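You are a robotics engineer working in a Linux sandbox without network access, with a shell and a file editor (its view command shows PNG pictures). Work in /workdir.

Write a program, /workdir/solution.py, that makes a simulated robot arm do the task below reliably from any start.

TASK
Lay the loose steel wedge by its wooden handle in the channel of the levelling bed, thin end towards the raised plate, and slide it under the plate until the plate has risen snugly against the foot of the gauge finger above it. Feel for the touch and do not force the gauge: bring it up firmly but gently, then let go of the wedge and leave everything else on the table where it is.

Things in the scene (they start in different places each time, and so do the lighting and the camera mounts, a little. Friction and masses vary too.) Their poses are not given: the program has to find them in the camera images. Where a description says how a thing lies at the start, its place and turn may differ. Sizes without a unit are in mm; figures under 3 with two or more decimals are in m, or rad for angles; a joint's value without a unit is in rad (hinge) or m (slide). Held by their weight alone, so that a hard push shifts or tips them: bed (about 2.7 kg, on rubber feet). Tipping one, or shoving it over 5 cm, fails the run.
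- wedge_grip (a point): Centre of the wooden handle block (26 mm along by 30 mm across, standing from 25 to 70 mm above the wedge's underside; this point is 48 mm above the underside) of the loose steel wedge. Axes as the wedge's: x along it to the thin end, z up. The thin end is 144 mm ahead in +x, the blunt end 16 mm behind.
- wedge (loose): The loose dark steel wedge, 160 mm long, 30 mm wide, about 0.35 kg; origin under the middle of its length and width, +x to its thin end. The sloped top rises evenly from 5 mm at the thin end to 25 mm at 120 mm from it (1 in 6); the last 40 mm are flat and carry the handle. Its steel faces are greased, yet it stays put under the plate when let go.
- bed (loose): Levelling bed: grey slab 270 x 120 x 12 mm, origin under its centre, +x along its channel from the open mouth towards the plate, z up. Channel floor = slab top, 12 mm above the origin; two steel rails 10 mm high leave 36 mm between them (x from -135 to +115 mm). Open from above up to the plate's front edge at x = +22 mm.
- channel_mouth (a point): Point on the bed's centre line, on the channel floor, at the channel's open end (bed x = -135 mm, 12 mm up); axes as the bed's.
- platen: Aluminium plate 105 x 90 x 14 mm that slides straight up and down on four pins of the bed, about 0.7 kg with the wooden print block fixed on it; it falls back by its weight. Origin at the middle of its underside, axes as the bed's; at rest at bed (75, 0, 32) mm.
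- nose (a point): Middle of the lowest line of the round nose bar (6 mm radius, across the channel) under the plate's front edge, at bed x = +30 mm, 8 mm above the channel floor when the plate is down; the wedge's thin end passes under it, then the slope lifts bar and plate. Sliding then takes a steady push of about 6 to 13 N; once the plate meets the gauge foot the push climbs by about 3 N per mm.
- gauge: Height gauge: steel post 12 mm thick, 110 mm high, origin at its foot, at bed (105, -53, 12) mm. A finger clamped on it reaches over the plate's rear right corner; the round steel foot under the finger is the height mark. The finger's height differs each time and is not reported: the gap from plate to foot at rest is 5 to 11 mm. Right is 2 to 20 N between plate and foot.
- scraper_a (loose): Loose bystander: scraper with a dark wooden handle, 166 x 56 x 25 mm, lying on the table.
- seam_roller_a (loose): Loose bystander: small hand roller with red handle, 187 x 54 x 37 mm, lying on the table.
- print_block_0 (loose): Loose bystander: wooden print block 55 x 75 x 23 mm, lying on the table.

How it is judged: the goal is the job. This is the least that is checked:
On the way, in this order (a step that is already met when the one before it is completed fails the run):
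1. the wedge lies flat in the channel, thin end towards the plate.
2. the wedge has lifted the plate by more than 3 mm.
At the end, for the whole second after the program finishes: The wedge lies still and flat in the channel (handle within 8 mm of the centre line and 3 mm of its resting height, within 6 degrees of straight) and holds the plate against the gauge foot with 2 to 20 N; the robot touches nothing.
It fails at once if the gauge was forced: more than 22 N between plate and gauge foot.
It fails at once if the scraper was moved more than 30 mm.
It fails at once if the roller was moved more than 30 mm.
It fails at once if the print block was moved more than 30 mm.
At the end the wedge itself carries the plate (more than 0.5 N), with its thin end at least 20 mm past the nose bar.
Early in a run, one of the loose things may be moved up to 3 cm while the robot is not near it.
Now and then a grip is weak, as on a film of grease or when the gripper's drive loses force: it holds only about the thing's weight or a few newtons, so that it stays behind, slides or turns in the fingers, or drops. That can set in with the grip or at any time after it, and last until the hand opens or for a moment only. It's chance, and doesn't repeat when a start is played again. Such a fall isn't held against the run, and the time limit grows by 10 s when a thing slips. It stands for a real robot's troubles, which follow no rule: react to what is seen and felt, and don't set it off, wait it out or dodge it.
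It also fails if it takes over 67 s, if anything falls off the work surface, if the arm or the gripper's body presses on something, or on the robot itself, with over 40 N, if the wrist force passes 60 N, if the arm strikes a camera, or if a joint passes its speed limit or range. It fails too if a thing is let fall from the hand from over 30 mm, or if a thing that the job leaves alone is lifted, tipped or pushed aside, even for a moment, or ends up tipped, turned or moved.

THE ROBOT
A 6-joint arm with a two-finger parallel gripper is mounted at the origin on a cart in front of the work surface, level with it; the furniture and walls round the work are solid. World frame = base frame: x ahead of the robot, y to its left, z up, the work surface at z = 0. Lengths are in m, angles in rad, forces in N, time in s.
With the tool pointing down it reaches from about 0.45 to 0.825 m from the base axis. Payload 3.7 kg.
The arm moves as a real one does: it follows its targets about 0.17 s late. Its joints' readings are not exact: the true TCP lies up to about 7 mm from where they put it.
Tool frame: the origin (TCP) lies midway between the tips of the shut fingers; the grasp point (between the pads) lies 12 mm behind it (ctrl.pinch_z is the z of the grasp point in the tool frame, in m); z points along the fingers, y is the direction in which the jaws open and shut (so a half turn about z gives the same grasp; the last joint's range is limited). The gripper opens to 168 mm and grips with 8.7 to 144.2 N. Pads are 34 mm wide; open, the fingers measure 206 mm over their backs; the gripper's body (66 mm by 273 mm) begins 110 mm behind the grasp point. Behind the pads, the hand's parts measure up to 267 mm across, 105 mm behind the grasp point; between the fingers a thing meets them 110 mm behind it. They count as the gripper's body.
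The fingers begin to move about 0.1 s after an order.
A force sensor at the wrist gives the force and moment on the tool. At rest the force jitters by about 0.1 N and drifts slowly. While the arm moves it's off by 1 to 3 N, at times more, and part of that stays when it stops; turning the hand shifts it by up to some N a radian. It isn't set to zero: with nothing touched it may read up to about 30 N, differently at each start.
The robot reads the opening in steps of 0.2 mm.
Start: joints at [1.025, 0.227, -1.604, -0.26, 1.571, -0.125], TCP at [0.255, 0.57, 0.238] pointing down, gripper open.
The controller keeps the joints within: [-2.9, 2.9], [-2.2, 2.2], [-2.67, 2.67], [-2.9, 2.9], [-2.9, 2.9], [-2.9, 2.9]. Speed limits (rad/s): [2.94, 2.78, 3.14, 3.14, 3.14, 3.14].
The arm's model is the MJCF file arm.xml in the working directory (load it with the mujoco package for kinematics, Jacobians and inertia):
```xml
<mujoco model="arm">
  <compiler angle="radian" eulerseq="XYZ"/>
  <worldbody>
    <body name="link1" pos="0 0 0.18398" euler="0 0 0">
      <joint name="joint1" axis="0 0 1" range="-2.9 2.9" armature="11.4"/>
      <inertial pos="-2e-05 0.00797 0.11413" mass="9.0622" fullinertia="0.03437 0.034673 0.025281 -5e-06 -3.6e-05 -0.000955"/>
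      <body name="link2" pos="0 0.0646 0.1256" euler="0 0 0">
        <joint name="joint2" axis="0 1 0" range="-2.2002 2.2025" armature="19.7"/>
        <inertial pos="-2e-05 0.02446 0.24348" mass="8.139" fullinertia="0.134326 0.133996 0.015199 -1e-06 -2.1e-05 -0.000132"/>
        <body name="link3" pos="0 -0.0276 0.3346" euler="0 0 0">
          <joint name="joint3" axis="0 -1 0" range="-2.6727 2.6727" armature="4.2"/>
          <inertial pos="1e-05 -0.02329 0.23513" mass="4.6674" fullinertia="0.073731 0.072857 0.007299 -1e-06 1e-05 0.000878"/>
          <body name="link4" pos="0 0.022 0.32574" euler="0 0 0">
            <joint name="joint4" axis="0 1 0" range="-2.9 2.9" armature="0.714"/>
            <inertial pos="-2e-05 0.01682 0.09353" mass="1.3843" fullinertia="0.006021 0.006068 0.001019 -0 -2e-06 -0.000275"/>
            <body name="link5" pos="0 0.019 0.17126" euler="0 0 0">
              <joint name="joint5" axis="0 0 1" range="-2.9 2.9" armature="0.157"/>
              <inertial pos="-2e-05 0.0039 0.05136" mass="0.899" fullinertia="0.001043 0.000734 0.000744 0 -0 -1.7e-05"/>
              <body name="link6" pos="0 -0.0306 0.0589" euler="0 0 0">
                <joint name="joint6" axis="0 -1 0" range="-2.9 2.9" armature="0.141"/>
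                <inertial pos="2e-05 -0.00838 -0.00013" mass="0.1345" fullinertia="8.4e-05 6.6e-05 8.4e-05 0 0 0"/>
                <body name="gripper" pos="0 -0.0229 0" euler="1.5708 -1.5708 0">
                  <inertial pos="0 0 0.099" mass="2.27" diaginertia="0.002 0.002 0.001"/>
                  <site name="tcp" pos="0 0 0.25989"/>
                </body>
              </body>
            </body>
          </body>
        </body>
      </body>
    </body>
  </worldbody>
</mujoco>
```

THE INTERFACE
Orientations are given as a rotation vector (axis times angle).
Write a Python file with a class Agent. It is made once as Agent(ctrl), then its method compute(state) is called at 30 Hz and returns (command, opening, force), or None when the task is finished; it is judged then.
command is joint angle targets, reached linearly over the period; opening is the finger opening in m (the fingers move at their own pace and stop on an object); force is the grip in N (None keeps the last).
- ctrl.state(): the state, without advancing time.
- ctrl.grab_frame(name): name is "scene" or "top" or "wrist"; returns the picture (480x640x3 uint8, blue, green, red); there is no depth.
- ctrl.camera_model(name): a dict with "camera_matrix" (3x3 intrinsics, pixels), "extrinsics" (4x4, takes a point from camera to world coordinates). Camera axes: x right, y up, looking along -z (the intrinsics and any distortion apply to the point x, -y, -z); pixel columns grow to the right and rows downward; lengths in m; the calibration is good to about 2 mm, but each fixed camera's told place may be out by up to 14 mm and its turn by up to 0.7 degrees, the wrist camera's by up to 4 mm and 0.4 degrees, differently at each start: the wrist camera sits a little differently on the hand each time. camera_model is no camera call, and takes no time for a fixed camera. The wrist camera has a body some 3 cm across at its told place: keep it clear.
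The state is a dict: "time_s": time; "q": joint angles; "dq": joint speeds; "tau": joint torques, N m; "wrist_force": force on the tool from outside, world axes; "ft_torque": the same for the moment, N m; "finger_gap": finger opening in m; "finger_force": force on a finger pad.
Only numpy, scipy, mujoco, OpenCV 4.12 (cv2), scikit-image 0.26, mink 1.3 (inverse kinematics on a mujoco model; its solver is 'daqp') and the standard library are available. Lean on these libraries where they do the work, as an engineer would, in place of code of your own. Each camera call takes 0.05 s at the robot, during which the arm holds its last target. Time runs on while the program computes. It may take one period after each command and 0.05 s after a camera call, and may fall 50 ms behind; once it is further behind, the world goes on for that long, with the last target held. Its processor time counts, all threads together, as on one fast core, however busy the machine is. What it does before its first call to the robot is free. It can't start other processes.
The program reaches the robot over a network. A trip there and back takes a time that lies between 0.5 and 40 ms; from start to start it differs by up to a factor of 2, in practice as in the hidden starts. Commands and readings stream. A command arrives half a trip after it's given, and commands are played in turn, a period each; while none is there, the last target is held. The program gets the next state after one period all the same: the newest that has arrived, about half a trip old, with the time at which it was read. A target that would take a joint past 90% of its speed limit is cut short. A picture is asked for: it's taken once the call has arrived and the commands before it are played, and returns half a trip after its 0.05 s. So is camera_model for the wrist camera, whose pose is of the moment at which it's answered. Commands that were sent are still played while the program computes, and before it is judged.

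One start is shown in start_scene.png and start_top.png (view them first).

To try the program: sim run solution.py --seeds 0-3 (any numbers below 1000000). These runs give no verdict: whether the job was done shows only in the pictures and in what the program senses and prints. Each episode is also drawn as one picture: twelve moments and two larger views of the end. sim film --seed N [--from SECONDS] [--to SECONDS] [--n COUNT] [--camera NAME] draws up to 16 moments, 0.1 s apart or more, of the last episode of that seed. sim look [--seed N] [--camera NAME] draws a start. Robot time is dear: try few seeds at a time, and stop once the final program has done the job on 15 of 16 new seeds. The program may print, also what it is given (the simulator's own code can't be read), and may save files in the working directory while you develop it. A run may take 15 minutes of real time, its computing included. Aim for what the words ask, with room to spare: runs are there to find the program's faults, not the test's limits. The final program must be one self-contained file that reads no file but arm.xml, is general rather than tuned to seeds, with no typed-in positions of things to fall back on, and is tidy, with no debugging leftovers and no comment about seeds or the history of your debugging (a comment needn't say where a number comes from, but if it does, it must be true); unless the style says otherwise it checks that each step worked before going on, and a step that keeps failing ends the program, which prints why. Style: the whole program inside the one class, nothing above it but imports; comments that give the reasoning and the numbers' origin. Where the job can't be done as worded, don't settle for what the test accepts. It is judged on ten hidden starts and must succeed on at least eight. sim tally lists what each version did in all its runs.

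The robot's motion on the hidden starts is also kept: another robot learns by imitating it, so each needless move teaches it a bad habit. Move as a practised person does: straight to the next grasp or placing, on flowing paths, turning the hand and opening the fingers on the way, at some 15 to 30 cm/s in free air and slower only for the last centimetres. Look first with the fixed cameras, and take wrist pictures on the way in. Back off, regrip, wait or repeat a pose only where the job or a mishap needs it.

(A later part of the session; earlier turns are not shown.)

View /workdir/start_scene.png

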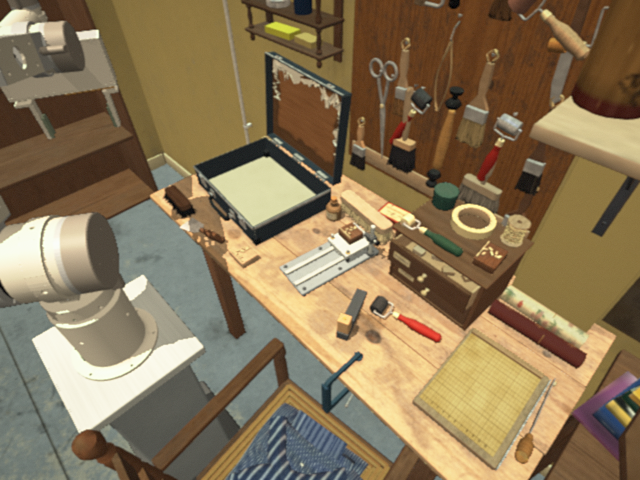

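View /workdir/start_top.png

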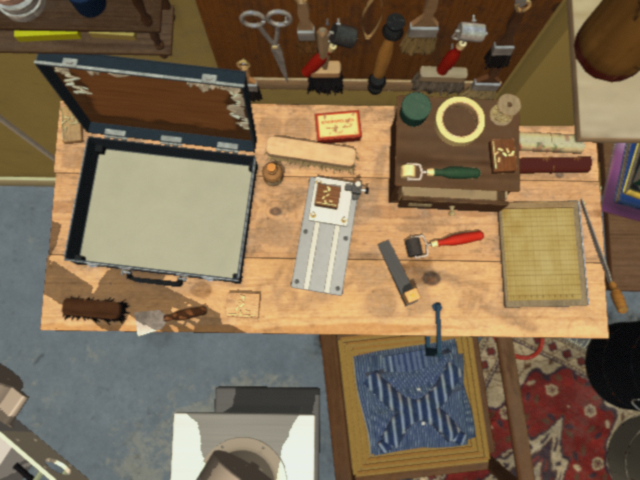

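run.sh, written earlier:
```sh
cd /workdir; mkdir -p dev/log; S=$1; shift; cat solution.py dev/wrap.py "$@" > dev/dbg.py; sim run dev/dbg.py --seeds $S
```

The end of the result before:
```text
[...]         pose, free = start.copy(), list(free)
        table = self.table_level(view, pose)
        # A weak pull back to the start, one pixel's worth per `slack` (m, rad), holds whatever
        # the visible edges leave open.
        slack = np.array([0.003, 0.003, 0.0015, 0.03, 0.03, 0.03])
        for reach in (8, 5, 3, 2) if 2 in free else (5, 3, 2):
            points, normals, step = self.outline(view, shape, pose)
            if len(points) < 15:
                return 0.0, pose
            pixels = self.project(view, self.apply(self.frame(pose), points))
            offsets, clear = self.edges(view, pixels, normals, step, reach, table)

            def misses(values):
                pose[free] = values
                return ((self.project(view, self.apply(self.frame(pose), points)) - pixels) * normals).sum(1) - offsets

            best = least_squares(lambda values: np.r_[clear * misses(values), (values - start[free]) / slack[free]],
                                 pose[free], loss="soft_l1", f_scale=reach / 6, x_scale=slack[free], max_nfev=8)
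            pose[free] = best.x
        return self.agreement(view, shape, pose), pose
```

```bash
cd /workdir && sed -n 1,480p solution.py
```

```bash
cd /workdir && sed -n 480,960p solution.py
```

```text
import itertools
from types import SimpleNamespace

import cv2
import mink
import mujoco
import numpy as np
from scipy.optimize import least_squares
from scipy.spatial.transform import Rotation


class Agent:
    """Lays the wedge in the bed's channel and drives it until the plate meets the gauge.

    The job is one generator (`job`) that yields a command each period. A pose is
    (x, y, z, yaw, pitch, roll). The hand's frame sits at the grasp point with z back along
    the fingers; the wedge's frame sits on its underside, below the middle of the handle.
    """

    DT = 1 / 30

    # Sizes from the task's description, m.
    TIP = 0.144           # thin end ahead of the handle
    FLOOR = 0.012         # channel floor above the table
    LAY_X = 0.008         # thin end when laid down: 14 mm short of the plate's edge
    # The nose is at bed x = 30 mm, 3 mm above the thin end, and the slope is 1 in 6. So the
    # plate starts to rise with the thin end at 48 mm and has risen 5 to 11 mm at 78 to 114 mm.
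    NOSE_X, FIRST_TOUCH_X, LAST_TOUCH_X = 0.048, 0.078, 0.114

    # Forces from the task's description, N.
    WEDGE_WEIGHT, PLATE_WEIGHT = 3.4, 6.9
    GAUGE_FORCE = 10.5    # aimed at: near the middle of the 2 to 20 N asked for

    GRIP_Z = 0.055        # grasp point above the underside: the finger tips stay over the 37 mm roller
    OPENING = 0.056       # 13 mm each side of the handle, three times the wrist camera's error
    CARRY_GRIP = 70.0     # N; the blade's weight twists the grasp with about 0.17 N m
    LEAST_ROOM = 0.005    # between gripper and chest of drawers; 30 mm is sought
    CARRY_Z = 0.068       # underside in flight: over the roller (37 mm), the plate (46 mm) and its pins

    # How the materials look, read from the cameras' pictures: greyness (least over greatest colour
    # channel, which hardly changes in shadow) and, for the metals, log lightness against the slab.
    TABLE, WOOD = (0.55, 0.0), (0.45, 0.0)
    SLAB, PLATE, DARK_STEEL = (0.87, 0.0), (0.87, 0.4), (0.87, -0.5)

    # Which of a pose's values a fit may change. Close up the height is fitted too, which takes
    # out the arm's height error.
    ON_TABLE, LEVEL, ASKEW = (0, 1, 3), (0, 1, 2, 3), (0, 1, 2, 3, 4, 5)

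    class Mishap(Exception):
        """A step went wrong in a way that a fresh grasp may mend."""

    class GiveUp(Exception):
        """The job cannot go on."""

    def __init__(self, ctrl):
        cv2.setNumThreads(1)
        self.ctrl = ctrl
        model = mujoco.MjModel.from_xml_path("arm.xml")
        self.arm = mink.Configuration(model)
        self.task = mink.FrameTask("tcp", "site", position_cost=1.0, orientation_cost=0.3)
        self.tool_to_hand = self.frame([0, 0, ctrl.pinch_z, 0, 0, np.pi])

        # A shape is a list of convex parts (corners, greyness), lowest first. Sizes are the
        # task's, but for the print block on the plate, which was measured in wrist pictures.
        side = ((-16, 0), (144, 0), (144, 5), (24, 25), (-16, 25))
        self.blade = np.array([(x, y, z) for y in (-15, 15) for x, z in side]) / 1000
        self.handle = self.box((-13, 13), (-15, 15), (25, 70))
        self.wedge_shape = [(self.blade, self.DARK_STEEL), (self.handle, self.WOOD)]
        screw = np.array([(5.5 * np.cos(a), 5.5 * np.sin(a), 13) for a in np.arange(8) * np.pi / 4])
        self.bed_shape = [(self.box((-135, 135), (-60, 60), (2, 12)), self.SLAB),
                          *(((screw + (x, y, 0)) / 1000, self.DARK_STEEL) for x in (-122, 0) for y in (-49, 49)),
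                          (self.box((22.5, 127.5), (-45, 45), (45, 46)), self.PLATE),
                          (self.box((58, 108), (-18, 38), (46, 69)), self.WOOD)]

        self.strokes = []
        self.opening, self.grip = self.OPENING, self.CARRY_GRIP
        self.held = None      # the wedge's frame in the hand's, while it is held
        self.freedom = self.LEVEL
        self.script = self.job()

    def compute(self, state):
        self.state = state
        try:
            return next(self.script, None)
        except self.GiveUp as why:
            print(f"Giving up: {why}")
            return None

    # ------------------------------------------------------------------ the job

    def job(self):
        self.q = self.state["q"].copy()
        self.target = self.pose_of(self.hand())
        self.survey()
        for attempt in range(4):
            try:
                if attempt:
                    yield from self.look_again()
                yield from self.reach()
                yield from self.grasp()
                if not self.in_channel(self.wedge):
                    yield from self.lift()
                    yield from self.carry()
                    yield from self.lay()
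                yield from self.slide()
                yield from self.finish()
                return
            except self.Mishap as what:
                print(f"Mishap: {what}")
                yield from self.put_down()
        raise self.GiveUp("four attempts went wrong")

    def survey(self):
        """Find the bed, the wedge and the chest of drawers with the fixed cameras."""
        wrist = self.ctrl.camera_model("wrist")
        self.wrist_matrix = wrist["camera_matrix"]
        self.mount = np.linalg.inv(self.hand()) @ wrist["extrinsics"]
        top, scene = self.fixed_view("top"), self.fixed_view("scene")
        middle = np.r_[self.unproject(top, (320, 240), 0), 0, 0, 0]
        quality, self.bed = self.locate(top, self.bed_shape, middle, 0.4, range(-88, 89, 8))
        if quality < 0.5:
            raise self.GiveUp("the bed is not to be seen")
        self.spotted = self.spot_wedge(top, scene, middle)
        self.wedge = self.spotted[0]
        self.chest = self.spot_chest(top, middle)

    def correct_survey(self, hold):
        """Rid the bed and the chest of the top camera's error (up to 3 cm), as shown by the wedge."""
        (above, aslant), self.spotted = self.spotted, None
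        error = self.wedge[:3] - above[:3]
        if self.room(self.body_points(self.pose_of(self.frame(above) @ hold))) < 0.045:
            # The wedge may also have been moved by 3 cm. This close to the chest that
            # matters, and a second picture from a fixed camera tells.
            quality, now = self.locate(self.fixed_view("scene"), self.wedge_shape, aslant, 0.04,
                                       [np.degrees(self.wedge[3] - above[3])])
            if quality > 0.3:
                error -= now[:3] - aslant[:3]
        self.chest[:3] += error
        self.bed[:3] += error

    def reach(self):
        """Swing over to the wedge and come down round its handle, correcting the aim on the way."""
        hold = self.choose_grasp()
        hover = self.hand_on_wedge(hold, back=0.12)
        # A straight line may pass nearer the base than the arm's 0.45 m: bow it outwards.
        half_way = (self.goal()[:2] + hover[:2]) / 2
        least = min(0.47, np.hypot(*hover[:2]), np.hypot(*self.goal()[:2]))
        seconds = self.time_to(hover)
        turned = np.r_[self.goal()[:3], hover[3:]]
        self.move(turned, max(self.time_to(turned), seconds - 0.5))    # done early: turning blurs the pictures
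        self.move(hover, seconds, half_way * max(0.0, least / np.hypot(*half_way) - 1))
        yield from self.play(leaving=0.6)
        self.move(self.hand_on_wedge(hold, back=0.095), 0.9)
        yield from self.await_sight(self.apply(self.frame(self.wedge), self.blade))
        yield from self.insist(self.see_wedge, 0.07, range(-24, 25, 6))
        yield from self.wait(2 * self.DT)     # spreads the computing, so that the arm keeps moving
        if self.spotted:
            self.correct_survey(hold)
        hold = self.choose_grasp()
        hover = self.hand_on_wedge(hold, back=0.095)
        self.move(hover, self.time_to(hover))
        yield from self.play(leaving=0.8)
        self.move(self.hand_on_wedge(hold), 1.5)
        yield from self.play(leaving=0.95)

        for _ in range(4):
            expected = self.wedge
            view = self.see_wedge(0.04, range(-18, 19, 6))
            if np.linalg.norm(self.wedge[:2] - expected[:2]) < 0.008:
                break
            # It has just been moved: stay above the handle until it is seen to lie still.
            former, hold = hold, self.choose_grasp()
            hover = self.hand_on_wedge(hold, back=0.055 if np.allclose(hold, former) else 0.095)
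            self.move(hover, self.time_to(hover))
            yield from self.play(leaving=0.4)
        self.way_out = self.find_way_out(view, hold)
        # The closing fingers nudge the wedge by the camera's error: aim so that any nudge is
        # away from a close neighbour, or from the gauge if the wedge is in the channel already.
        away = -0.004 * self.frame(self.bed)[:2, 0] if self.in_channel(self.wedge) else self.way_out / 2
        pick = self.hand_on_wedge(hold)
        jaws = self.frame(pick)[:2, 1]
        pick[:2] += jaws * np.clip(jaws @ away, -0.004, 0.004)
        self.move(pick, 0.4 + np.linalg.norm((pick - self.goal())[:3]) / 0.1)
        yield from self.play(leaving=0.1)

    def grasp(self):
        """Close on the handle and see how the wedge sits in the hand."""
        if self.in_channel(self.wedge):
            # It will not be lifted, so the sensor is zeroed now, while the hand is empty.
            yield from self.wait(0.5)
            self.tare, self.tared_weight = self.wrench(), 0.0
        self.opening, self.grip = 0.0, self.CARRY_GRIP
        gaps = []
        while len(gaps) < 10 or gaps[-3] - gaps[-1] > 0.0003:
            yield self.command()
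            gaps.append(self.state["finger_gap"])
        self.width = gaps[-1]
        if not 0.023 < self.width < 0.033:
            raise self.Mishap("the fingers did not close on the 26 x 30 mm handle")
        view = self.see_wedge(0.012, (-2, 0, 2))
        self.held = np.linalg.inv(view.hand) @ self.frame(self.wedge)

    def lift(self):
        """Draw the wedge clear of its neighbours, raise it and see that it came along."""
        if self.way_out.any():
            seconds = 0.35 + np.hypot(*self.way_out) / 0.06
            self.move(self.goal() + np.r_[self.way_out, 0.0005, 0, 0, 0], seconds)
            before = self.state["wrist_force"]
            for _ in range(int((seconds - 0.2) / self.DT)):
                yield self.command()
                if np.hypot(*(self.state["wrist_force"] - before)[:2]) > 12:     # more than the table's drag
                    self.halt()
                    break
        # A wedge picked up askew is levelled as it rises.
        raised = self.frame([*self.pose_of(self.frame(self.goal()) @ self.held)[:2], self.bed[2] + self.CARRY_Z,
                             self.wedge[3], 0, 0])
        self.move(self.hand_pose(raised @ np.linalg.inv(self.held)), 0.8)
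        yield from self.wait(0.45)
        self.check_fingers()
        if self.state["finger_force"] < self.CARRY_GRIP / 2:
            raise self.Mishap("the grip feels too weak to carry the wedge")
        self.check_hold(self.wrist_view())

    def carry(self):
        """Take the wedge over the channel, turning it on the way, and start it downwards."""
        over = self.hand_over_bed(self.held, self.LAY_X, self.CARRY_Z)
        self.move(over, self.time_to(over, speed=0.25), self.carry_bow(over))
        yield from self.play(leaving=0.5)
        yield from self.await_sight(self.apply(self.frame(self.bed), [(-0.1, 0, 0), (0, 0, 0)]))
        yield from self.insist(self.see_bed, 0.06, range(-15, 16, 3))
        self.move(self.hand_over_bed(self.held, self.LAY_X, self.CARRY_Z), 0.6)
        # A second picture, with the sideways motion all but over, gives the last millimetre:
        # the rails leave only 3 mm each side.
        self.move(self.hand_over_bed(self.held, self.LAY_X, self.FLOOR + 0.032), 0.9)
        yield from self.play(leaving=0.32)
        self.check_hold((yield from self.insist(self.see_bed, 0.012, (0,))))

    def lay(self):
        """Lower the wedge between the rails until the floor takes its weight."""
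        for aside in (0.0, 0.003, -0.003):    # if it lands on a rail, try to either side
            above = self.hand_over_bed(self.held, self.LAY_X, self.FLOOR + 0.017)
            above[:3] += aside * self.frame(self.bed)[:3, 1]
            self.move(above, 0.6)
            yield from self.wait(0.8 if aside else 0.4)
            # The arm is stiff (some 25 N per mm) and 0.2 s late, so the last millimetres are slow.
            yield from self.touch_down(lambda height: np.interp(height - self.FLOOR, (0.003, 0.006), (0.005, 0.012)))
            self.check_fingers()
            if self.in_channel(self.pose_of(self.hand() @ self.held)):
                return
        raise self.Mishap("the wedge did not come to rest on the channel's floor")

    def slide(self):
        """Push the wedge along the channel until the plate presses on the gauge.

        The push that the plate causes is proportional to the load on the wedge. While the plate
        rises freely that load is its weight, which calibrates the push whatever the friction.
        """
        if self.tip_x() > self.NOSE_X + 0.004:
            # Taken up again under the plate: the calibration needs a run-up.
            for _ in range(int((self.tip_x() - self.NOSE_X) / 0.02 / self.DT)):
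                yield self.glide(-0.02)

        # No touch is possible yet, with 6 mm spared for the cameras' error.
        pushes = []
        while self.tip_x() < self.FIRST_TOUCH_X - 0.006:
            yield self.glide(np.interp(self.tip_x(), (0.04, 0.068), (0.028, 0.01)))
            if self.push() > (17 if self.tip_x() > 0.032 else 5):    # the task's 13 N at most; none before the nose
                raise self.Mishap("the wedge jammed before the plate could have reached the gauge")
            if self.tip_x() > self.NOSE_X + 0.008:
                pushes.append(self.push())
        low, steady, high = np.percentile(pushes, (10, 50, 90))
        if steady < 2.5 or low < 0.5 * high:
            raise self.Mishap("the wedge is not lifting the plate steadily")

        yield from self.snug_up(steady)

    def snug_up(self, steady):
        """Feel for the gauge, and stop when the push has climbed by the share due to it."""
        per_newton = steady / self.PLATE_WEIGHT
        base, free_x, pushes = steady, self.tip_x(), [steady] * 6
        while (climb := np.median(pushes[-3:]) - base) < self.GAUGE_FORCE * per_newton:
            touching = climb > 1.2        # three times the reading's scatter
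            if not touching:
                base, free_x = base + 0.04 * climb, self.tip_x()      # follows the sensor's drift
            elif self.tip_x() > free_x + 0.003:
                # The whole climb was measured to take under 3 mm. Going further would force
                # the gauge or shove the bed.
                if climb > 4.5 * per_newton:
                    break
                if climb > 2.0:
                    raise self.Mishap("the push does not climb as it should against the gauge")
                base += climb             # only a step in the sensor's error
            if max(pushes[-6:]) < 0.5 * steady or free_x > self.LAST_TOUCH_X + 0.008:
                raise self.Mishap("the wedge has stopped lifting the plate")
            # At 10 mm/s the arm's lag takes it about 2 mm into the climb; the rest is crept.
            yield self.glide(0.0025 if touching else 0.01)
            pushes.append(self.push())
        print(f"The plate bears on the gauge with about {climb / per_newton:.0f} N "
              f"(the push climbed from {base:.1f} to {base + climb:.1f} N).")

    def finish(self):
        """Let go, and see that the wedge stays where it was driven."""
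        driven = self.pose_of(self.hand() @ self.held)
        yield from self.let_go()
        yield from self.insist(self.see_wedge, 0.012, (0,))
        if np.linalg.norm(self.wedge[:2] - driven[:2]) > 0.008:
            raise self.Mishap("the wedge is not where it was let go")

    # ------------------------------------------------------------------ mishaps

    def put_down(self):
        """Stop, set the wedge down if it is still in the fingers, and withdraw the open hand."""
        self.strokes = []
        if self.held is None or not self.in_channel(self.pose_of(self.hand() @ self.held)):
            yield from self.wait(0.35)    # the arm comes to rest
            if self.held is not None and self.state["finger_gap"] > 0.015:
                self.grip = 20.0      # light enough for a drooping wedge to level itself as it lands
                yield from self.touch_down(lambda height: 0.015)
        yield from self.let_go()

    def look_again(self):
        """Find the wedge from above the place where the hand last had it."""
        for height in (0.17, 0.26):
            look = np.r_[self.wedge[:2], height, self.goal()[3], 0, 0]
            look = self.shifted(look, (-0.03, 0, 0))    # so that the fingers do not hide the place
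            look[:2] *= max(1.0, 0.45 / np.hypot(*look[:2]))
            self.move(look, self.time_to(look))
            yield from self.play()
            quality, pose = self.search_wedge(self.wrist_view())
            if quality > 0.55:
                self.wedge, self.freedom = pose, self.ASKEW if pose[4:].any() else self.LEVEL
                return
        raise self.GiveUp("the wedge is no longer to be seen")

    # ------------------------------------------------------------------ touch

    def touch_down(self, speed_at):
        """Lower the wedge, at a speed that depends on its height, until something carries it."""
        readings = [self.wrench()]
        while (height := (self.hand() @ self.held)[2, 3] - self.bed[2]) > -0.003:
            # The median of the last half second follows the sensor's drift but not a contact.
            self.tare, self.tared_weight = np.median(readings[-15:], axis=0), self.WEDGE_WEIGHT
            if self.felt()[2] > 2.5 or self.wrench()[2] - readings[0][2] > 8:
                break
            self.target[2] -= speed_at(height) * self.DT
            yield self.command()
            readings.append(self.wrench())
        self.strokes = []
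        self.target[2] = self.hand()[2, 3]

    def let_go(self):
        """Take the push off, open the fingers and back away along them."""
        self.halt()
        if self.held is not None:
            self.wedge, self.held = self.pose_of(self.hand() @ self.held), None
        self.opening = self.OPENING
        for _ in range(30):
            yield self.command()
            if self.state["finger_gap"] > 0.036:
                break
        self.move(self.shifted(self.target, (0, 0, 0.06)), 0.7)
        yield from self.wait(0.7)

    def glide(self, speed):
        """A command that advances along the channel and gives way in every other direction."""
        self.check_fingers()
        # The lightest grip that bears the push lets the plate seat the wedge flat. One on the
        # handle's sides pushes by friction alone and must be firmer.
        self.grip = max(12.0, -0.9 * self.felt()[0]) * (1.0 if self.held_by_ends() else 2.5)
        # Bearing down as hard as it pushes keeps the heel on the floor and the bed from creeping.
        # Moments under 0.15 N m are within the sensor's error. With the arm's stiffness the
        # gains settle in about 0.5 s, safely slower than its lag.
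        excess = self.felt() - (0, 0, self.tared_weight + np.clip(self.push(), 2.5, 14), 0, 0, 0)
        velocity = np.r_[speed, np.clip(0.0001 * excess[1:3], -0.004, 0.004)]
        spin = np.clip(0.02 * (excess[3:] - excess[3:].clip(-0.15, 0.15)), -0.02, 0.02)
        axes = self.frame(self.bed)[:3, :3]
        frame = self.frame(self.target)
        frame[:3, 3] += (axes @ velocity + np.cross(axes @ spin, self.hand()[:3, 3] - self.balance_point())) * self.DT
        frame[:3, :3] = Rotation.from_rotvec(axes @ spin * self.DT).as_matrix() @ frame[:3, :3]
        self.target = self.hand_pose(frame)
        return self.command()

    def wrench(self):
        return np.r_[self.state["wrist_force"], self.state["ft_torque"]]

    def felt(self):
        """Force, and moment about the wedge's balance point, since the tare and in the bed's axes."""
        force, moment = np.split(self.wrench() - self.tare, 2)
        sensor = self.apply(self.hand(), (0, 0, 0.26 + self.ctrl.pinch_z))    # the flange, from arm.xml
        moment = moment + np.cross(sensor - self.balance_point(), force)
        return (np.array([force, moment]) @ self.frame(self.bed)[:3, :3]).ravel()

    def push(self):
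        """The push due to the plate: the whole, less the floor's friction under the wedge and the hand."""
        force = self.felt()
        # 0.27 is the friction measured while sliding short of the plate.
        return -force[0] - 0.27 * (force[2] - self.tared_weight + self.WEDGE_WEIGHT)

    def balance_point(self):
        """The point of the held wedge's underside below its centre of mass."""
        return self.apply(self.hand() @ self.held, (0.045, 0, 0))

    def tip_x(self):
        """How far along the bed the held wedge's thin end is."""
        return self.apply(np.linalg.inv(self.frame(self.bed)) @ self.hand() @ self.held, (self.TIP, 0, 0))[0]

    def in_channel(self, wedge):
        """Whether the wedge lies level between the rails (not 10 mm up on them), thin end forwards."""
        x, y, z, *angles = self.pose_of(np.linalg.inv(self.frame(self.bed)) @ self.frame(wedge))
        return -0.17 < x < 0.02 and abs(y) < 0.006 and z < self.FLOOR + 0.0075 and max(np.abs(angles)) < 0.07

    def held_by_ends(self):
        """Whether the jaws close along the wedge, on the handle's front and rear."""
        return abs(self.held[1, 0]) > 0.7

    def check_fingers(self):
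        if self.held is not None and abs(self.state["finger_gap"] - self.width) > 0.003:
            raise self.Mishap("the wedge has slipped in the fingers")

    # ------------------------------------------------------------------ planning

    def choose_grasp(self):
        """The hand's frame in the wedge's.

        The pads may take the handle's sides or its ends, and the hand may lean about the
        jaws' axis. The choice keeps the 273 mm gripper body off the chest of drawers and the
        joints in range, here and at the bed, with as little leaning and turning as will do.
        """
        wedge = self.frame(self.wedge)
        # Costs are weighed against a radian of lean. The handle's ends are preferred to its sides:
        # there the pads bear the blade's weight and the push squarely, not by friction.
        options = []
        for turn, lean in itertools.product(np.radians((0, 90, -90)), np.radians(range(-48, 49, 8))):
            # The hand's tilt here and at the bed; the two differ if the wedge has fallen over.
            tilts = np.arccos(min(1.0, (wedge @ self.frame([0, 0, 0, turn, lean, 0]))[2, 2])), abs(lean)
            if tilts[0] < 1.0:
                cost = sum(tilt + tilt ** 2 for tilt in tilts) / 2 + 0.6 * (turn == 0)
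                options += [(cost + 40 * higher, turn, lean, higher) for higher in (0.0, 0.006, 0.012, 0.016)]
        best_cost, best = np.inf, None
        for cost, turn, lean, higher in sorted(options):
            if cost > best_cost:
                break
            hold = self.frame([0, 0, self.GRIP_Z + higher, turn, lean, 0])
            # A handle lying on its side is taken high enough for the finger tips to miss what it lies on.
            low = (wedge @ hold)[2, 3] - self.apply(wedge, self.handle)[:, 2].min()
            hold[:3, 3] += wedge[2, :3] * max(0.0, 0.025 - low)
            pick = self.hand_on_wedge(hold)
            laid, driven = (self.hand_over_bed(np.linalg.inv(hold), x, self.FLOOR)
                            for x in (self.LAY_X, self.LAST_TOUCH_X))
            room = min(self.room(self.body_points(pose)) for pose in (pick, driven))
            cost += (max(0.0, 0.03 - room) / 0.015) ** 2 if room > self.LEAST_ROOM else np.inf
            # A turn costs little during a long reach, and much on the spot.
            way = pick - self.goal()
            cost += np.linalg.norm(way[3:]) / (1 + 10 * np.hypot(*way[:2]))
            if cost < best_cost:
                cost += self.strain(pick) + self.strain(laid)
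            if cost < best_cost:
                best_cost, best = cost, hold
        if best is None:
            raise self.GiveUp("no grasp of the handle is within reach and clear of the chest of drawers")
        return best

    def body_points(self, pose):
        """Points along the sides of the gripper's body (66 x 273 mm, from 110 mm up), and its camera."""
        sides = np.mgrid[-0.033:0.033:2j, -0.137:0.137:28j, 0.11:0.24:6j].reshape(3, -1).T
        return self.apply(self.frame(pose), np.vstack([sides, self.mount[:3, 3] + (0.02, 0, -0.02)]))

    def room(self, points):
        """Least distance from the points to the chest of drawers and the gauge, negative inside them."""
        # Boxes measured in pictures, a few mm too large: the chest with the tools on it, its open
        # drawer, and the gauge with its clamp.
        obstacles = ((self.chest, (0.004, -0.3, 0), (0.3, 0.005, 0.23)),
                     (self.chest, (-0.029, -0.3, 0), (0.3, -0.005, 0.167)),
                     (self.bed, (0.09, -0.08, 0), (0.12, -0.04, 0.122)))
        distances = []
        for pose, low, high in obstacles:
            local = self.apply(np.linalg.inv(self.frame(pose)), points)
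            beyond = np.maximum(low - local, local - high)
            distances.append((np.linalg.norm(beyond.clip(0), axis=1) + beyond.max(1).clip(max=0)).min())
        return min(distances)
```

```text
        return min(distances)

    def carry_bow(self, end):
        """The least bow towards the robot that keeps blade and gripper off the chest as they turn."""
        start = self.goal()

        def room_at(share, bow):
            pose = start + share * (end - start)
            pose[0] -= 4 * share * (1 - share) * bow
            blade = self.apply(self.frame(pose) @ self.held, self.blade)
            return self.room(np.vstack([blade, self.body_points(pose)]))

        needed = min(0.025, room_at(0, 0), room_at(1, 0))
        for bow in np.arange(0, 0.09, 0.02):
            if all(room_at(share, bow) >= needed for share in np.arange(0.1, 1, 0.1)):
                break
        return -bow, 0.0

    def find_way_out(self, view, hold):
        """The shortest slide that frees the thin end, if it lies under the roller's handle or fork."""
        wedge = self.frame(self.wedge)
        own = self.cover(view, (self.blade, self.handle), wedge) > 0
        if view.on_bed[own].mean() > 0.3:
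            return np.zeros(2)
        # A thing is red, or grey beside the wedge, or thin and bright over it; small specks are knots.
        greyness = view.grey / self.table_level(view, self.wedge)
        wire = view.light > 1.5 * cv2.morphologyEx(view.light, cv2.MORPH_OPEN, np.ones((9, 9)))
        things = (greyness < 0.7) | (greyness > 1.3) & (wire | ~own)
        things &= cv2.dilate(view.hidden, np.ones((11, 11))) == 0
        count, labels = cv2.connectedComponents(things.astype(np.uint8))
        rows, columns = np.nonzero(np.bincount(labels[things & ~own], minlength=count)[labels] > 100)
        # The roller's axis is about 16 mm above the table.
        points = self.unproject(view, np.c_[columns, rows], self.wedge[2] + 0.016)
        points = self.apply(np.linalg.inv(wedge), points)[:, :2]
        points = points[(abs(points - (0.04, 0)) < (0.125, 0.045)).all(1)]

        def overlap(shift, rear, front, margin):
            """How many points are within the margin of that stretch of the shifted wedge."""
            x, y = (points - shift).T
            return np.sum((x > rear - margin) & (x < front + margin) & (abs(y) < 0.015 + margin))

        thin = 0.085      # only from here on is the blade thin enough (15 mm) to get under anything
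        if overlap(0, thin, self.TIP, 0.003) < 4 and overlap(0, thin, self.TIP, 0.005) < 60:
            return np.zeros(2)
        body = self.body_points(self.hand_on_wedge(hold))

        def cost(shift):
            if self.room(body + wedge[:3, :2] @ shift) < self.LEAST_ROOM:
                return np.inf
            above = overlap(shift, thin, self.TIP, 0.002) + 0.1 * overlap(shift, thin, self.TIP, 0.008)
            in_the_way = sum(overlap(share * np.array(shift), -0.016, thin, 0.004) for share in (0.5, 1.0))
            # Straight back is safest: the blade only gets thinner under whatever is above it.
            return above + in_the_way + np.abs(shift) @ (700, 1800)

        shifts = [(-back, side) for back in np.arange(0, 0.061, 0.005) for side in np.linspace(-0.02, 0.02, 9)
                  if abs(side) < back + 0.011]
        return wedge[:2, :2] @ min(shifts, key=cost)

    def hand_on_wedge(self, hold, back=0.0):
        """The hand's pose for the grasp, or `back` from it along the fingers."""
        return self.shifted(self.hand_pose(self.frame(self.wedge) @ hold), (0, 0, back))

    def hand_over_bed(self, held, tip_x, height):
        """The hand's pose that holds the wedge level on the bed's centre line."""
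        wedge = self.frame(self.bed) @ self.frame([tip_x - self.TIP, 0, height, 0, 0, 0])
        return self.hand_pose(wedge @ np.linalg.inv(held))

    # ------------------------------------------------------------------ motion

    def move(self, pose, seconds, bow=(0.0, 0.0)):
        """Start a smooth stroke to the pose. Strokes add up, so overlapping ones blend."""
        self.strokes.append(SimpleNamespace(way=pose - self.goal(), bow=np.array(bow), seconds=seconds,
                                            age=0.0, share=0.0))

    def goal(self):
        """Where the strokes under way will leave the hand."""
        pose = self.target.copy()
        for stroke in self.strokes:
            pose += (1 - stroke.share) * stroke.way
            pose[:2] -= 4 * stroke.share * (1 - stroke.share) * stroke.bow
        return pose

    def time_to(self, pose, speed=0.3):
        """Time for a stroke at the speed (m/s), turning at under half the wrist's speed limit."""
        way = pose - self.goal()
        spin = 1.4 * self.frame(pose)[2, 2]       # a leaning hand's turn asks more of the wrist's joints
        return 0.7 + max(np.linalg.norm(way[:3]) / speed, np.linalg.norm(way[3:]) / spin)

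    def play(self, leaving=0.0):
        """Run the strokes until no more than `leaving` seconds of them are left."""
        forces = [self.state["wrist_force"]]
        while any(stroke.seconds - stroke.age > leaving for stroke in self.strokes):
            yield self.command()
            self.check_fingers()
            forces.append(self.state["wrist_force"])
            if np.linalg.norm(forces[-1] - np.median(forces[-12:], axis=0)) > 14:    # twice what motion causes
                self.halt()
                raise self.Mishap("the hand bumped into something")

    def halt(self):
        """Stop pressing: make the place where the hand is its target."""
        self.strokes, self.target = [], self.hand_pose(self.hand())

    def wait(self, seconds):
        for _ in range(round(seconds / self.DT)):
            yield self.command()

    def command(self):
        """Advance the strokes by one period and give the robot's command."""
        for stroke in self.strokes:
            stroke.age += self.DT
            share = self.ease(min(stroke.age, stroke.seconds), stroke.seconds)
            self.target += (share - stroke.share) * stroke.way
            self.target[:2] += 4 * (share * (1 - share) - stroke.share * (1 - stroke.share)) * stroke.bow
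            stroke.share = share
        self.strokes = [stroke for stroke in self.strokes if stroke.age < stroke.seconds]
        self.q = self.joints(self.target, self.q, rounds=2)
        return self.q, self.opening, self.grip

    @staticmethod
    def ease(t, seconds):
        """Share of a stroke done at time t: steady speed between cosine ramps of up to 0.7 s."""
        ramp = min(0.7, seconds / 2)

        def run_up(t):
            early = np.clip(t, 0, ramp)
            return (early - ramp / np.pi * np.sin(np.pi * early / ramp)) / 2 + max(0.0, t - ramp)

        return (run_up(t) - run_up(t - seconds + ramp)) / (seconds - ramp)

    def hand(self, q=None):
        """The hand's frame at the joint angles, by default the ones last read."""
        self.arm.update(self.state["q"] if q is None else q)
        return self.arm.get_transform_frame_to_world("tcp", "site").as_matrix() @ self.tool_to_hand

    def joints(self, pose, q, rounds):
        self.arm.update(q)
        self.task.set_target(mink.SE3.from_matrix(self.frame(pose) @ np.linalg.inv(self.tool_to_hand)))
        for _ in range(rounds):
            step = mink.solve_ik(self.arm, [self.task], 1.0, "daqp", damping=1e-6, limits=[])
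            self.arm.integrate_inplace(step / max(1.0, abs(step).max() / 0.5), 1.0)
        return self.arm.q

    def strain(self, pose):
        """A cost for joints within 0.25 rad of their limits; infinite within 0.05 rad or out of reach."""
        bearing = self.bearing(pose)
        q = self.joints(pose, np.r_[bearing, self.q[1:5], bearing - pose[3]], rounds=7)
        spare = (self.arm.model.jnt_range[:, 1] - abs(q)).min()
        if spare < 0.05 or not np.allclose(self.hand(q), self.frame(pose), atol=1e-3):
            return np.inf
        return (max(0.0, 0.25 - spare) / 0.2) ** 2

    @staticmethod
    def bearing(pose):
        """The first joint's angle with the hand upright at the pose (arm.xml: 78 mm side offset)."""
        return np.arctan2(pose[1], pose[0]) - np.arcsin(0.078 / max(0.078, np.hypot(pose[0], pose[1])))

    def hand_pose(self, frame):
        """The frame as a pose whose yaw is on the turn that the last joint can reach."""
        pose = self.pose_of(frame)
        pose[3] -= 2 * np.pi * np.round((pose[3] - self.bearing(pose)) / (2 * np.pi))
        return pose

    # ------------------------------------------------------------------ geometry

    @staticmethod
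    def box(*spans_mm):
        return np.array(list(itertools.product(*spans_mm))) / 1000

    @staticmethod
    def frame(pose):
        frame = np.eye(4)
        frame[:3, :3] = Rotation.from_euler("ZYX", pose[3:]).as_matrix()
        frame[:3, 3] = pose[:3]
        return frame

    @staticmethod
    def pose_of(frame):
        return np.r_[frame[:3, 3], Rotation.from_matrix(frame[:3, :3]).as_euler("ZYX")]

    @staticmethod
    def apply(frame, points):
        return np.asarray(points) @ frame[:3, :3].T + frame[:3, 3]

    def shifted(self, pose, offset):
        """The pose moved along its own axes."""
        return np.r_[self.apply(self.frame(pose), offset), pose[3:]]

    # ------------------------------------------------------------------ pictures

    def view(self, image, matrix, camera):
        blue, green, red = cv2.split(cv2.GaussianBlur(image.astype(np.float32), (3, 3), 0.5) + 4)
        return SimpleNamespace(
            grey=cv2.min(cv2.min(blue, green), red) / cv2.max(cv2.max(blue, green), red), light=green,
            hidden=np.zeros(green.shape, np.uint8), on_bed=np.zeros(green.shape, np.uint8),
            eye=camera[:3, 3], focal=matrix[0, 0],
            projection=self.projection(matrix, camera))

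    @staticmethod
    def projection(matrix, camera):
        return matrix @ np.diag([1, -1, -1]) @ np.linalg.inv(camera)[:3]

    def fixed_view(self, name):
        camera = self.ctrl.camera_model(name)
        return self.view(self.ctrl.grab_frame(name), camera["camera_matrix"], camera["extrinsics"])

    def wrist_view(self):
        """A wrist picture taken on the move, with the gripper marked as hiding what is behind it."""
        before = self.ctrl.state()
        image = self.ctrl.grab_frame("wrist")
        after = self.state = self.ctrl.state()
        # The picture dates from the start of the call's 0.05 s.
        share = 1 - 0.05 / max(0.05, after["time_s"] - before["time_s"])
        hand = self.hand(before["q"] + share * (after["q"] - before["q"]))
        view = self.view(image, self.wrist_matrix, hand @ self.mount)
        view.hand = hand
        # The gripper's outline as the wrist camera shows it, a few mm too large.
        pad = 500 * after["finger_gap"]
        finger = np.vstack([self.box((-18, 18), (pad - 2, pad + 16), (-12, 0)),
                            self.box((-19, 19), (pad - 2, pad + 28), (100, 110))])
        gripper = (finger, finger * (1, -1, 1), self.box((-33, 33), (-137, 137), (108, 160)))
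        self.hide(view, gripper, hand)
        return view

    def cover(self, view, parts, frame):
        """A mask of the pixels that the convex parts cover, and three more all round."""
        mask = np.zeros_like(view.hidden)
        for corners in parts:
            self.paint(mask, self.project(view, self.apply(frame, corners)), 1)
        return cv2.dilate(mask, np.ones((7, 7)))

    def hide(self, view, parts, frame):
        view.hidden = view.hidden | self.cover(view, parts, frame)

    @staticmethod
    def project(view, points):
        scaled = points @ view.projection[:, :3].T + view.projection[:, 3]
        return scaled[..., :2] / scaled[..., 2:]

    @staticmethod
    def unproject(view, pixels, z):
        rays = np.insert(np.asarray(pixels, float), 2, 1, axis=-1) @ np.linalg.inv(view.projection[:, :3]).T
        return view.eye + rays * (z - view.eye[2]) / rays[..., 2:]

    @staticmethod
    def paint(canvas, pixels, level):
        cv2.fillConvexPoly(canvas, cv2.convexHull(np.round(pixels * 16).astype(np.int32)), level, shift=4)

    def flatten(self, view, image, centre, reach, step):
        """The image as a map of the table round the centre (rows along x), and the map's points."""
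        grid = np.mgrid[-reach:reach:step, -reach:reach:step, 0:1][..., 0]
        points = np.moveaxis(grid, 0, -1) + centre[:3]
        return cv2.remap(image, self.project(view, points).astype(np.float32), None, cv2.INTER_NEAREST), points

    def table_level(self, view, pose):
        """The bare table's greyness near the pose: that of the lighter half of what is wood-coloured."""
        grey, _ = self.flatten(view, view.grey * (1 - view.hidden), pose, 0.16, 0.008)
        light, _ = self.flatten(view, view.light, pose, 0.16, 0.008)
        wooden = (grey > 0.35) & (grey < 0.78)
        if not wooden.any():
            return self.TABLE[0]
        return np.percentile(grey[wooden & (light >= np.median(light[wooden]))], 40)

    # ------------------------------------------------------------------ finding things

    def await_sight(self, points):
        """Move on until the wrist camera has the points sharp, and clear of the gripper."""
        def pixels(seconds_on):
            camera = self.hand(self.state["q"] + seconds_on * self.state["dq"]) @ self.mount
            return self.project(SimpleNamespace(projection=self.projection(self.wrist_matrix, camera)), points)

        while self.strokes:
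            now = pixels(0.0)
            if ((now > (40, 10)) & (now < (600, 285))).all() and abs(pixels(0.01) - now).max() < 1.7:
                return
            yield self.command()
            self.check_fingers()

    def insist(self, see, *arguments):
        """A look that fails is worth two more tries, further along the way."""
        for _ in range(2):
            try:
                return see(*arguments)
            except self.Mishap:
                yield from self.wait(0.25)
        return see(*arguments)

    def see_wedge(self, reach, turns):
        """Update the wedge's pose from a wrist picture, and return the picture."""
        view = self.wrist_view()
        self.mark_bed(view)
        quality, pose = self.locate(view, self.wedge_shape, self.wedge, reach, turns, self.freedom)
        if pose[2] < -0.011:      # lower than the arm's and the camera's errors (7 + 4 mm) can explain
            pose[2] = -0.011
            quality, pose = self.fit(view, self.wedge_shape, pose, self.ON_TABLE)
        if quality < 0.4:
            raise self.Mishap("the wedge is not where it was expected")
        self.wedge = pose
        return view

    def search_wedge(self, view):
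        """Look for a wedge that may have fallen any way round, level or leaning: (quality, pose)."""
        quality, pose = self.locate(view, self.bed_shape, self.bed, 0.05, range(-12, 13, 4), self.LEVEL)
        if quality > 0.5:
            self.bed = pose
        self.mark_bed(view)
        found = []
        # Upright, heel off the bed, one side up on a rail, fallen over.
        for pitch, roll in ((0, 0), (-0.2, 0), (0, -0.4), (0, 0.4), (0, -1.4), (0, 1.4)):
            height = 0.0 if pitch else 0.008 + 0.015 * abs(np.sin(roll))
            start = np.r_[self.wedge[:2], self.bed[2] + height, self.wedge[3], pitch, roll]
            for _, guess in self.matches(view, self.wedge_shape, start, 0.12, range(-176, 177, 8))[:3]:
                found.append(self.fit(view, self.wedge_shape, guess, self.ASKEW))
        quality, pose = max(found, key=lambda item: item[0])
        quality, pose = self.fit(view, self.wedge_shape, pose, self.ASKEW)
        # Take it as level unless that fits clearly worse.
        level_quality, level = self.fit(view, self.wedge_shape, np.r_[pose[:4], 0, 0], self.LEVEL)
        return (level_quality, level) if level_quality > quality - 0.07 else (quality, pose)

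    def see_bed(self, reach, turns):
        """Update the bed's pose from a wrist picture past the held wedge, and return the picture."""
        view = self.wrist_view()
        gripper = view.hidden
        self.hide(view, (self.blade, self.handle), view.hand @ self.held)
        quality, pose = self.locate(view, self.bed_shape, self.bed, reach, turns, self.LEVEL)
        if quality < 0.4:
            raise self.Mishap("the bed is not where it was expected")
        self.bed, view.hidden = pose, gripper
        return view

    def check_hold(self, view):
        """See whether the wedge still sits in the hand as it did, or has at most sunk a little."""
        self.mark_bed(view, plate_hides=False)
        wedge = view.hand @ self.held
        grip_z = np.linalg.inv(self.held)[2, 3]

        def agreement(sink, droop):
            slipped = wedge @ self.frame([0, 0, grip_z - sink, 0, droop, 0]) @ self.frame([0, 0, -grip_z, 0, 0, 0])
            return self.agreement(view, self.wedge_shape, self.pose_of(slipped))

        # Shadows on the bed can wipe out much of the blade's outline, so a slip is believed only
        # if it explains the picture far better. The blade can droop only in a grasp of the sides.
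        slips = [(sink, 0.0) for sink in np.arange(0.004, 0.025, 0.004)]
        if not self.held_by_ends():
            slips += [(0.0, droop) for droop in np.arange(0.08, 0.65, 0.06)]
        unmoved = agreement(0.0, 0.0)
        best, sink, droop = max((agreement(*slip), *slip) for slip in slips)
        if best > unmoved + 0.25 and not droop and sink < 0.013:
            self.held = self.held @ self.frame([0, 0, -sink, 0, 0, 0])
        elif best > unmoved + 0.25 or unmoved < 0.2:
            raise self.Mishap("the wedge has shifted in the fingers")

    def mark_bed(self, view, plate_hides=True):
        """Note where the slab is the background, and where the plate hides what is under it."""
        bed = self.frame(self.bed)
        self.paint(view.on_bed, self.project(view, self.apply(bed, self.bed_shape[0][0])), 1)
        if plate_hides:
            self.hide(view, [self.box((22, 128), (-45, 45), (32, 57))], bed)

    def spot_wedge(self, top, scene, middle):
        """Search the whole bench for the wedge: its pose as each of the two cameras has it."""
        # Grey areas too broad for the blade (19 px is about 45 mm) are floor, bed or case.
        steel = (top.grey > 1.25 * self.table_level(top, middle)).astype(np.uint8)
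        top.hidden = cv2.dilate(cv2.erode(steel, np.ones((19, 19))), np.ones((21, 21)))
        guesses = self.matches(top, self.wedge_shape, middle, 0.4, range(0, 360, 10))
        top.hidden[:] = 0
        # From above, the handle is much like the table; the slanting view tells which end it is on.
        found = []
        for (_, guess), turn in itertools.product(guesses[:3], (0, 180)):
            above, pose = self.locate(top, self.wedge_shape, guess, 0.04, (turn - 4, turn, turn + 4))
            aslant, other = self.locate(scene, self.wedge_shape, pose, 0.07, (0,))
            found.append((above + aslant, pose, other))
        quality, *poses = max(found, key=lambda item: item[0])
        if quality < 0.8:
            raise self.GiveUp("the wedge is not to be seen")
        return poses

    def spot_chest(self, top, middle):
        """The pose of the near left foot of the chest of drawers, the one tall thing by the work."""
        light, points = self.flatten(top, top.light, middle, 0.56, 0.004)
        dark = np.clip((0.75 - light / np.percentile(light[100:180, 100:180], 50)) / 0.25, 0, 1)
        # Seen from above it is a dark patch over 0.2 m deep and 0.3 m wide, with light table before
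        # it and to its left.
        template = np.zeros((58, 83), np.float32)
        template[:8, :75] = template[8:, 75:] = -1
        template[8:, :75] = 0.15
        template[8:13, :75] = template[8:, 70:75] = 1
        scores = cv2.filter2D(dark, -1, template, anchor=(75, 8))
        scores[np.linalg.norm(points - self.bed[:3], axis=-1) > 0.3] = -np.inf
        return np.r_[points.reshape(-1, 3)[scores.argmax()], -0.06, 0, 0]

    def locate(self, view, shape, guess, reach, turns, free=ON_TABLE):
        """(Share of the outline confirmed, pose) of the shape within reach of the guess."""
        _, pose = self.matches(view, shape, guess, reach, turns)[0]
        return self.fit(view, shape, pose, free)

    def matches(self, view, shape, guess, reach, turns):
        """Slide a drawing of the shape over the picture at each turn (degrees): (score, pose), best first."""
        pivot = shape[0][0].mean(0)
        centre = self.apply(self.frame(guess), pivot)
        per_metre = view.focal / np.linalg.norm(centre - view.eye)
        scale = min(1.0, 400 / per_metre)     # 2.5 mm a pixel is enough to start the fit from
        pad = int(reach * per_metre * scale)
        # -0.5 on wood, +0.5 on steel (1.4 times as grey, or only 1.2 where it gleams), 0 where hidden.
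        greyness = view.grey / np.float32(self.table_level(view, guess))
        steel = np.clip(3 * (greyness - 1.16), -0.6, 0.5) * (1 - view.hidden)
        # On the slab, wood stands out instead, and the blade only by being darker than what is round it.
        wood = (steel < 0) * view.on_bed.astype(np.float32)
        if view.on_bed.any():
            kernel = np.ones((int(0.05 * per_metre),) * 2)
            darker = np.log(cv2.morphologyEx(cv2.convertScaleAbs(view.light), cv2.MORPH_CLOSE, kernel) / view.light)
            steel = np.where((steel > 0) & (view.on_bed > 0), np.clip(darker - 0.3, -0.3, 0.3), steel)
        found = []
        for turn in np.radians(turns):
            pose = guess + (0, 0, 0, turn, 0, 0)
            pose[:3] += centre - self.apply(self.frame(pose), pivot)
            parts = [scale * self.project(view, self.apply(self.frame(pose), corners)) for corners, _ in shape]
            low = np.floor(np.vstack(parts).min(0)) - 5
            size = (np.vstack(parts).max(0) + 6 - low).astype(int)
            drawing = np.zeros(size[::-1], np.float32)
            for pixels, (_, look) in zip(parts, shape):
                self.paint(drawing, pixels - low, look[0])
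            inside = drawing > 0.7
            around = (cv2.dilate(drawing, np.ones((9, 9))) > 0) & ~inside
            template = (inside / inside.sum() - around / around.sum()).astype(np.float32)
            wooden = ((drawing > 0) & ~inside).astype(np.float32)
            crop = np.c_[scale * np.eye(2), pad - low], tuple(size + 2 * pad)
            scores = cv2.matchTemplate(cv2.warpAffine(steel, *crop), template, cv2.TM_CCORR)
            if wood.any():
                scores += cv2.matchTemplate(cv2.warpAffine(wood, *crop), 0.7 * wooden / wooden.sum(), cv2.TM_CCORR)
            _, score, _, at = cv2.minMaxLoc(scores)
            pixel = self.project(view, centre) + (np.array(at) - pad) / scale
            pose[:3] += self.unproject(view, pixel, centre[2]) - centre
            found.append((score, pose))
        return sorted(found, key=lambda item: -item[0])

    def outline(self, view, shape, pose):
        """Visible points on the parts' outlines, their outward normals, and the step in
        (greyness, lightness) from what is behind each to its own part."""
        frame = self.frame(pose)
        labels = view.on_bed.copy()
        rows = []
        for label, (corners, _) in enumerate(shape, 2):
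            pixels = self.project(view, self.apply(frame, corners))
            self.paint(labels, pixels, label)
            hull = cv2.convexHull(pixels.astype(np.float32), returnPoints=False).ravel()
            for a, b in zip(hull, np.roll(hull, -1)):
                du, dv = pixels[b] - pixels[a]
                length = np.hypot(du, dv)
                count = int(min(length / 2, 2.5 * np.sqrt(length)))   # long edges must not outvote short ones
                points = np.linspace(corners[a], corners[b], count + 2)[1:-1]
                rows.append(np.hstack([points, np.tile((dv / length, -du / length, label), (count, 1))]))
        rows = np.vstack(rows)
        points, normals, own = rows[:, :3], rows[:, 3:5], rows[:, 5].astype(int)
        labels[view.hidden > 0] = 255
        beside = (self.project(view, self.apply(frame, points)) + 2 * normals).astype(np.float32)
        behind = cv2.remap(labels, beside[None], None, cv2.INTER_NEAREST, borderValue=255)[0]
        looks = np.array([self.TABLE, self.SLAB] + [look for _, look in shape])
        step = looks[own] - looks[np.minimum(behind, own)]
        shown = step.any(1)
        return points[shown], normals[shown], step[shown]

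    @staticmethod
    def edges(view, pixels, normals, step, reach, table):
        """Offset along each normal of the edge of the expected kind, and how clear it is (0 to 1)."""
        def sample(image, offsets):
            lines = (pixels[:, None] + offsets[..., None] * normals[:, None]).astype(np.float32)
            return cv2.remap(image, lines, None, cv2.INTER_LINEAR, borderMode=cv2.BORDER_REPLICATE)

        by_grey = step[:, :1] != 0     # steel on steel shows only in lightness
        offsets = np.arange(-reach - 1, reach + 1.1, 0.25)
        # Clipped, or the red roller and the blade's lit top would outshine its dim sides.
        grey = sample(view.grey, offsets).clip(0.8 * table, 1.28 * table)
        profile = np.where(by_grey, grey, np.log(sample(view.light, offsets)))
        fall = (profile[:, :-8] - profile[:, 8:]) / np.where(by_grey, step[:, :1], step[:, 1:])
        rough = offsets[4:-4][fall.argmax(1)]

        # Greyness is a ratio, so blur drags its edge into the darker side. Adding up the
        # inner side's share of the light across the edge places it without that bias.
        across = rough[:, None] + np.linspace(-2, 2, 17)
        grey, light = sample(view.grey, across), sample(view.light, across)
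```

```bash
cd /workdir && sed -n 960,1100p solution.py; cat dev/ed.py; cat dev/run.sh
```

```text
        grey, light = sample(view.grey, across), sample(view.light, across)
        mix = np.where(by_grey, (grey - grey[:, -1:]) * light, light - light[:, -1:])
        inner = np.clip(mix / (mix[:, :1] + 1e-6), 0, 1)
        return rough + 4.25 * (inner.mean(1) - 0.5), np.clip(2 * fall.max(1), 0, 1) * (grey[:, -1] > 0.7 * table)

    def agreement(self, view, shape, pose):
        """The share of the shape's outline that the picture confirms at the pose."""
        points, normals, step = self.outline(view, shape, pose)
        if len(points) < 15:
            return 0.0
        pixels = self.project(view, self.apply(self.frame(pose), points))
        offsets, clear = self.edges(view, pixels, normals, step, 2, self.table_level(view, pose))
        return np.mean(clear * (abs(offsets) < 1.2))

    def fit(self, view, shape, start, free):
        """Pull the shape's outline onto the picture's edges: (share of it confirmed, pose)."""
        pose, free = start.copy(), list(free)
        table = self.table_level(view, pose)
        # A weak pull back to the start, one pixel's worth per `slack` (m, rad), holds whatever
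        # the visible edges leave open.
        slack = np.array([0.003, 0.003, 0.0015, 0.03, 0.03, 0.03])
        for reach in (8, 5, 3, 2) if 2 in free else (5, 3, 2):
            points, normals, step = self.outline(view, shape, pose)
            if len(points) < 15:
                return 0.0, pose
            pixels = self.project(view, self.apply(self.frame(pose), points))
            offsets, clear = self.edges(view, pixels, normals, step, reach, table)

            def misses(values):
                pose[free] = values
                return ((self.project(view, self.apply(self.frame(pose), points)) - pixels) * normals).sum(1) - offsets

            best = least_squares(lambda values: np.r_[clear * misses(values), (values - start[free]) / slack[free]],
                                 pose[free], loss="soft_l1", f_scale=reach / 6, x_scale=slack[free], max_nfev=8)
            pose[free] = best.x
        return self.agreement(view, shape, pose), pose
s=open('/workdir/solution.py').read()
def rep(a,b):
    global s
    assert s.count(a)==1,(s.count(a),a); s=s.replace(a,b)
def between(a,b,new):
    global s
    i=s.index(a);j=s.index(b,i) if b else len(s);s=s[:i]+new+s[j:]
def save(): open('/workdir/solution.py','w').write(s)
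cd /workdir; python dev/lint.py || exit 1; mkdir -p dev/log; S=$1; shift; cat solution.py dev/wrap.py "$@" > dev/dbg.py; sim run dev/dbg.py --seeds $S
```

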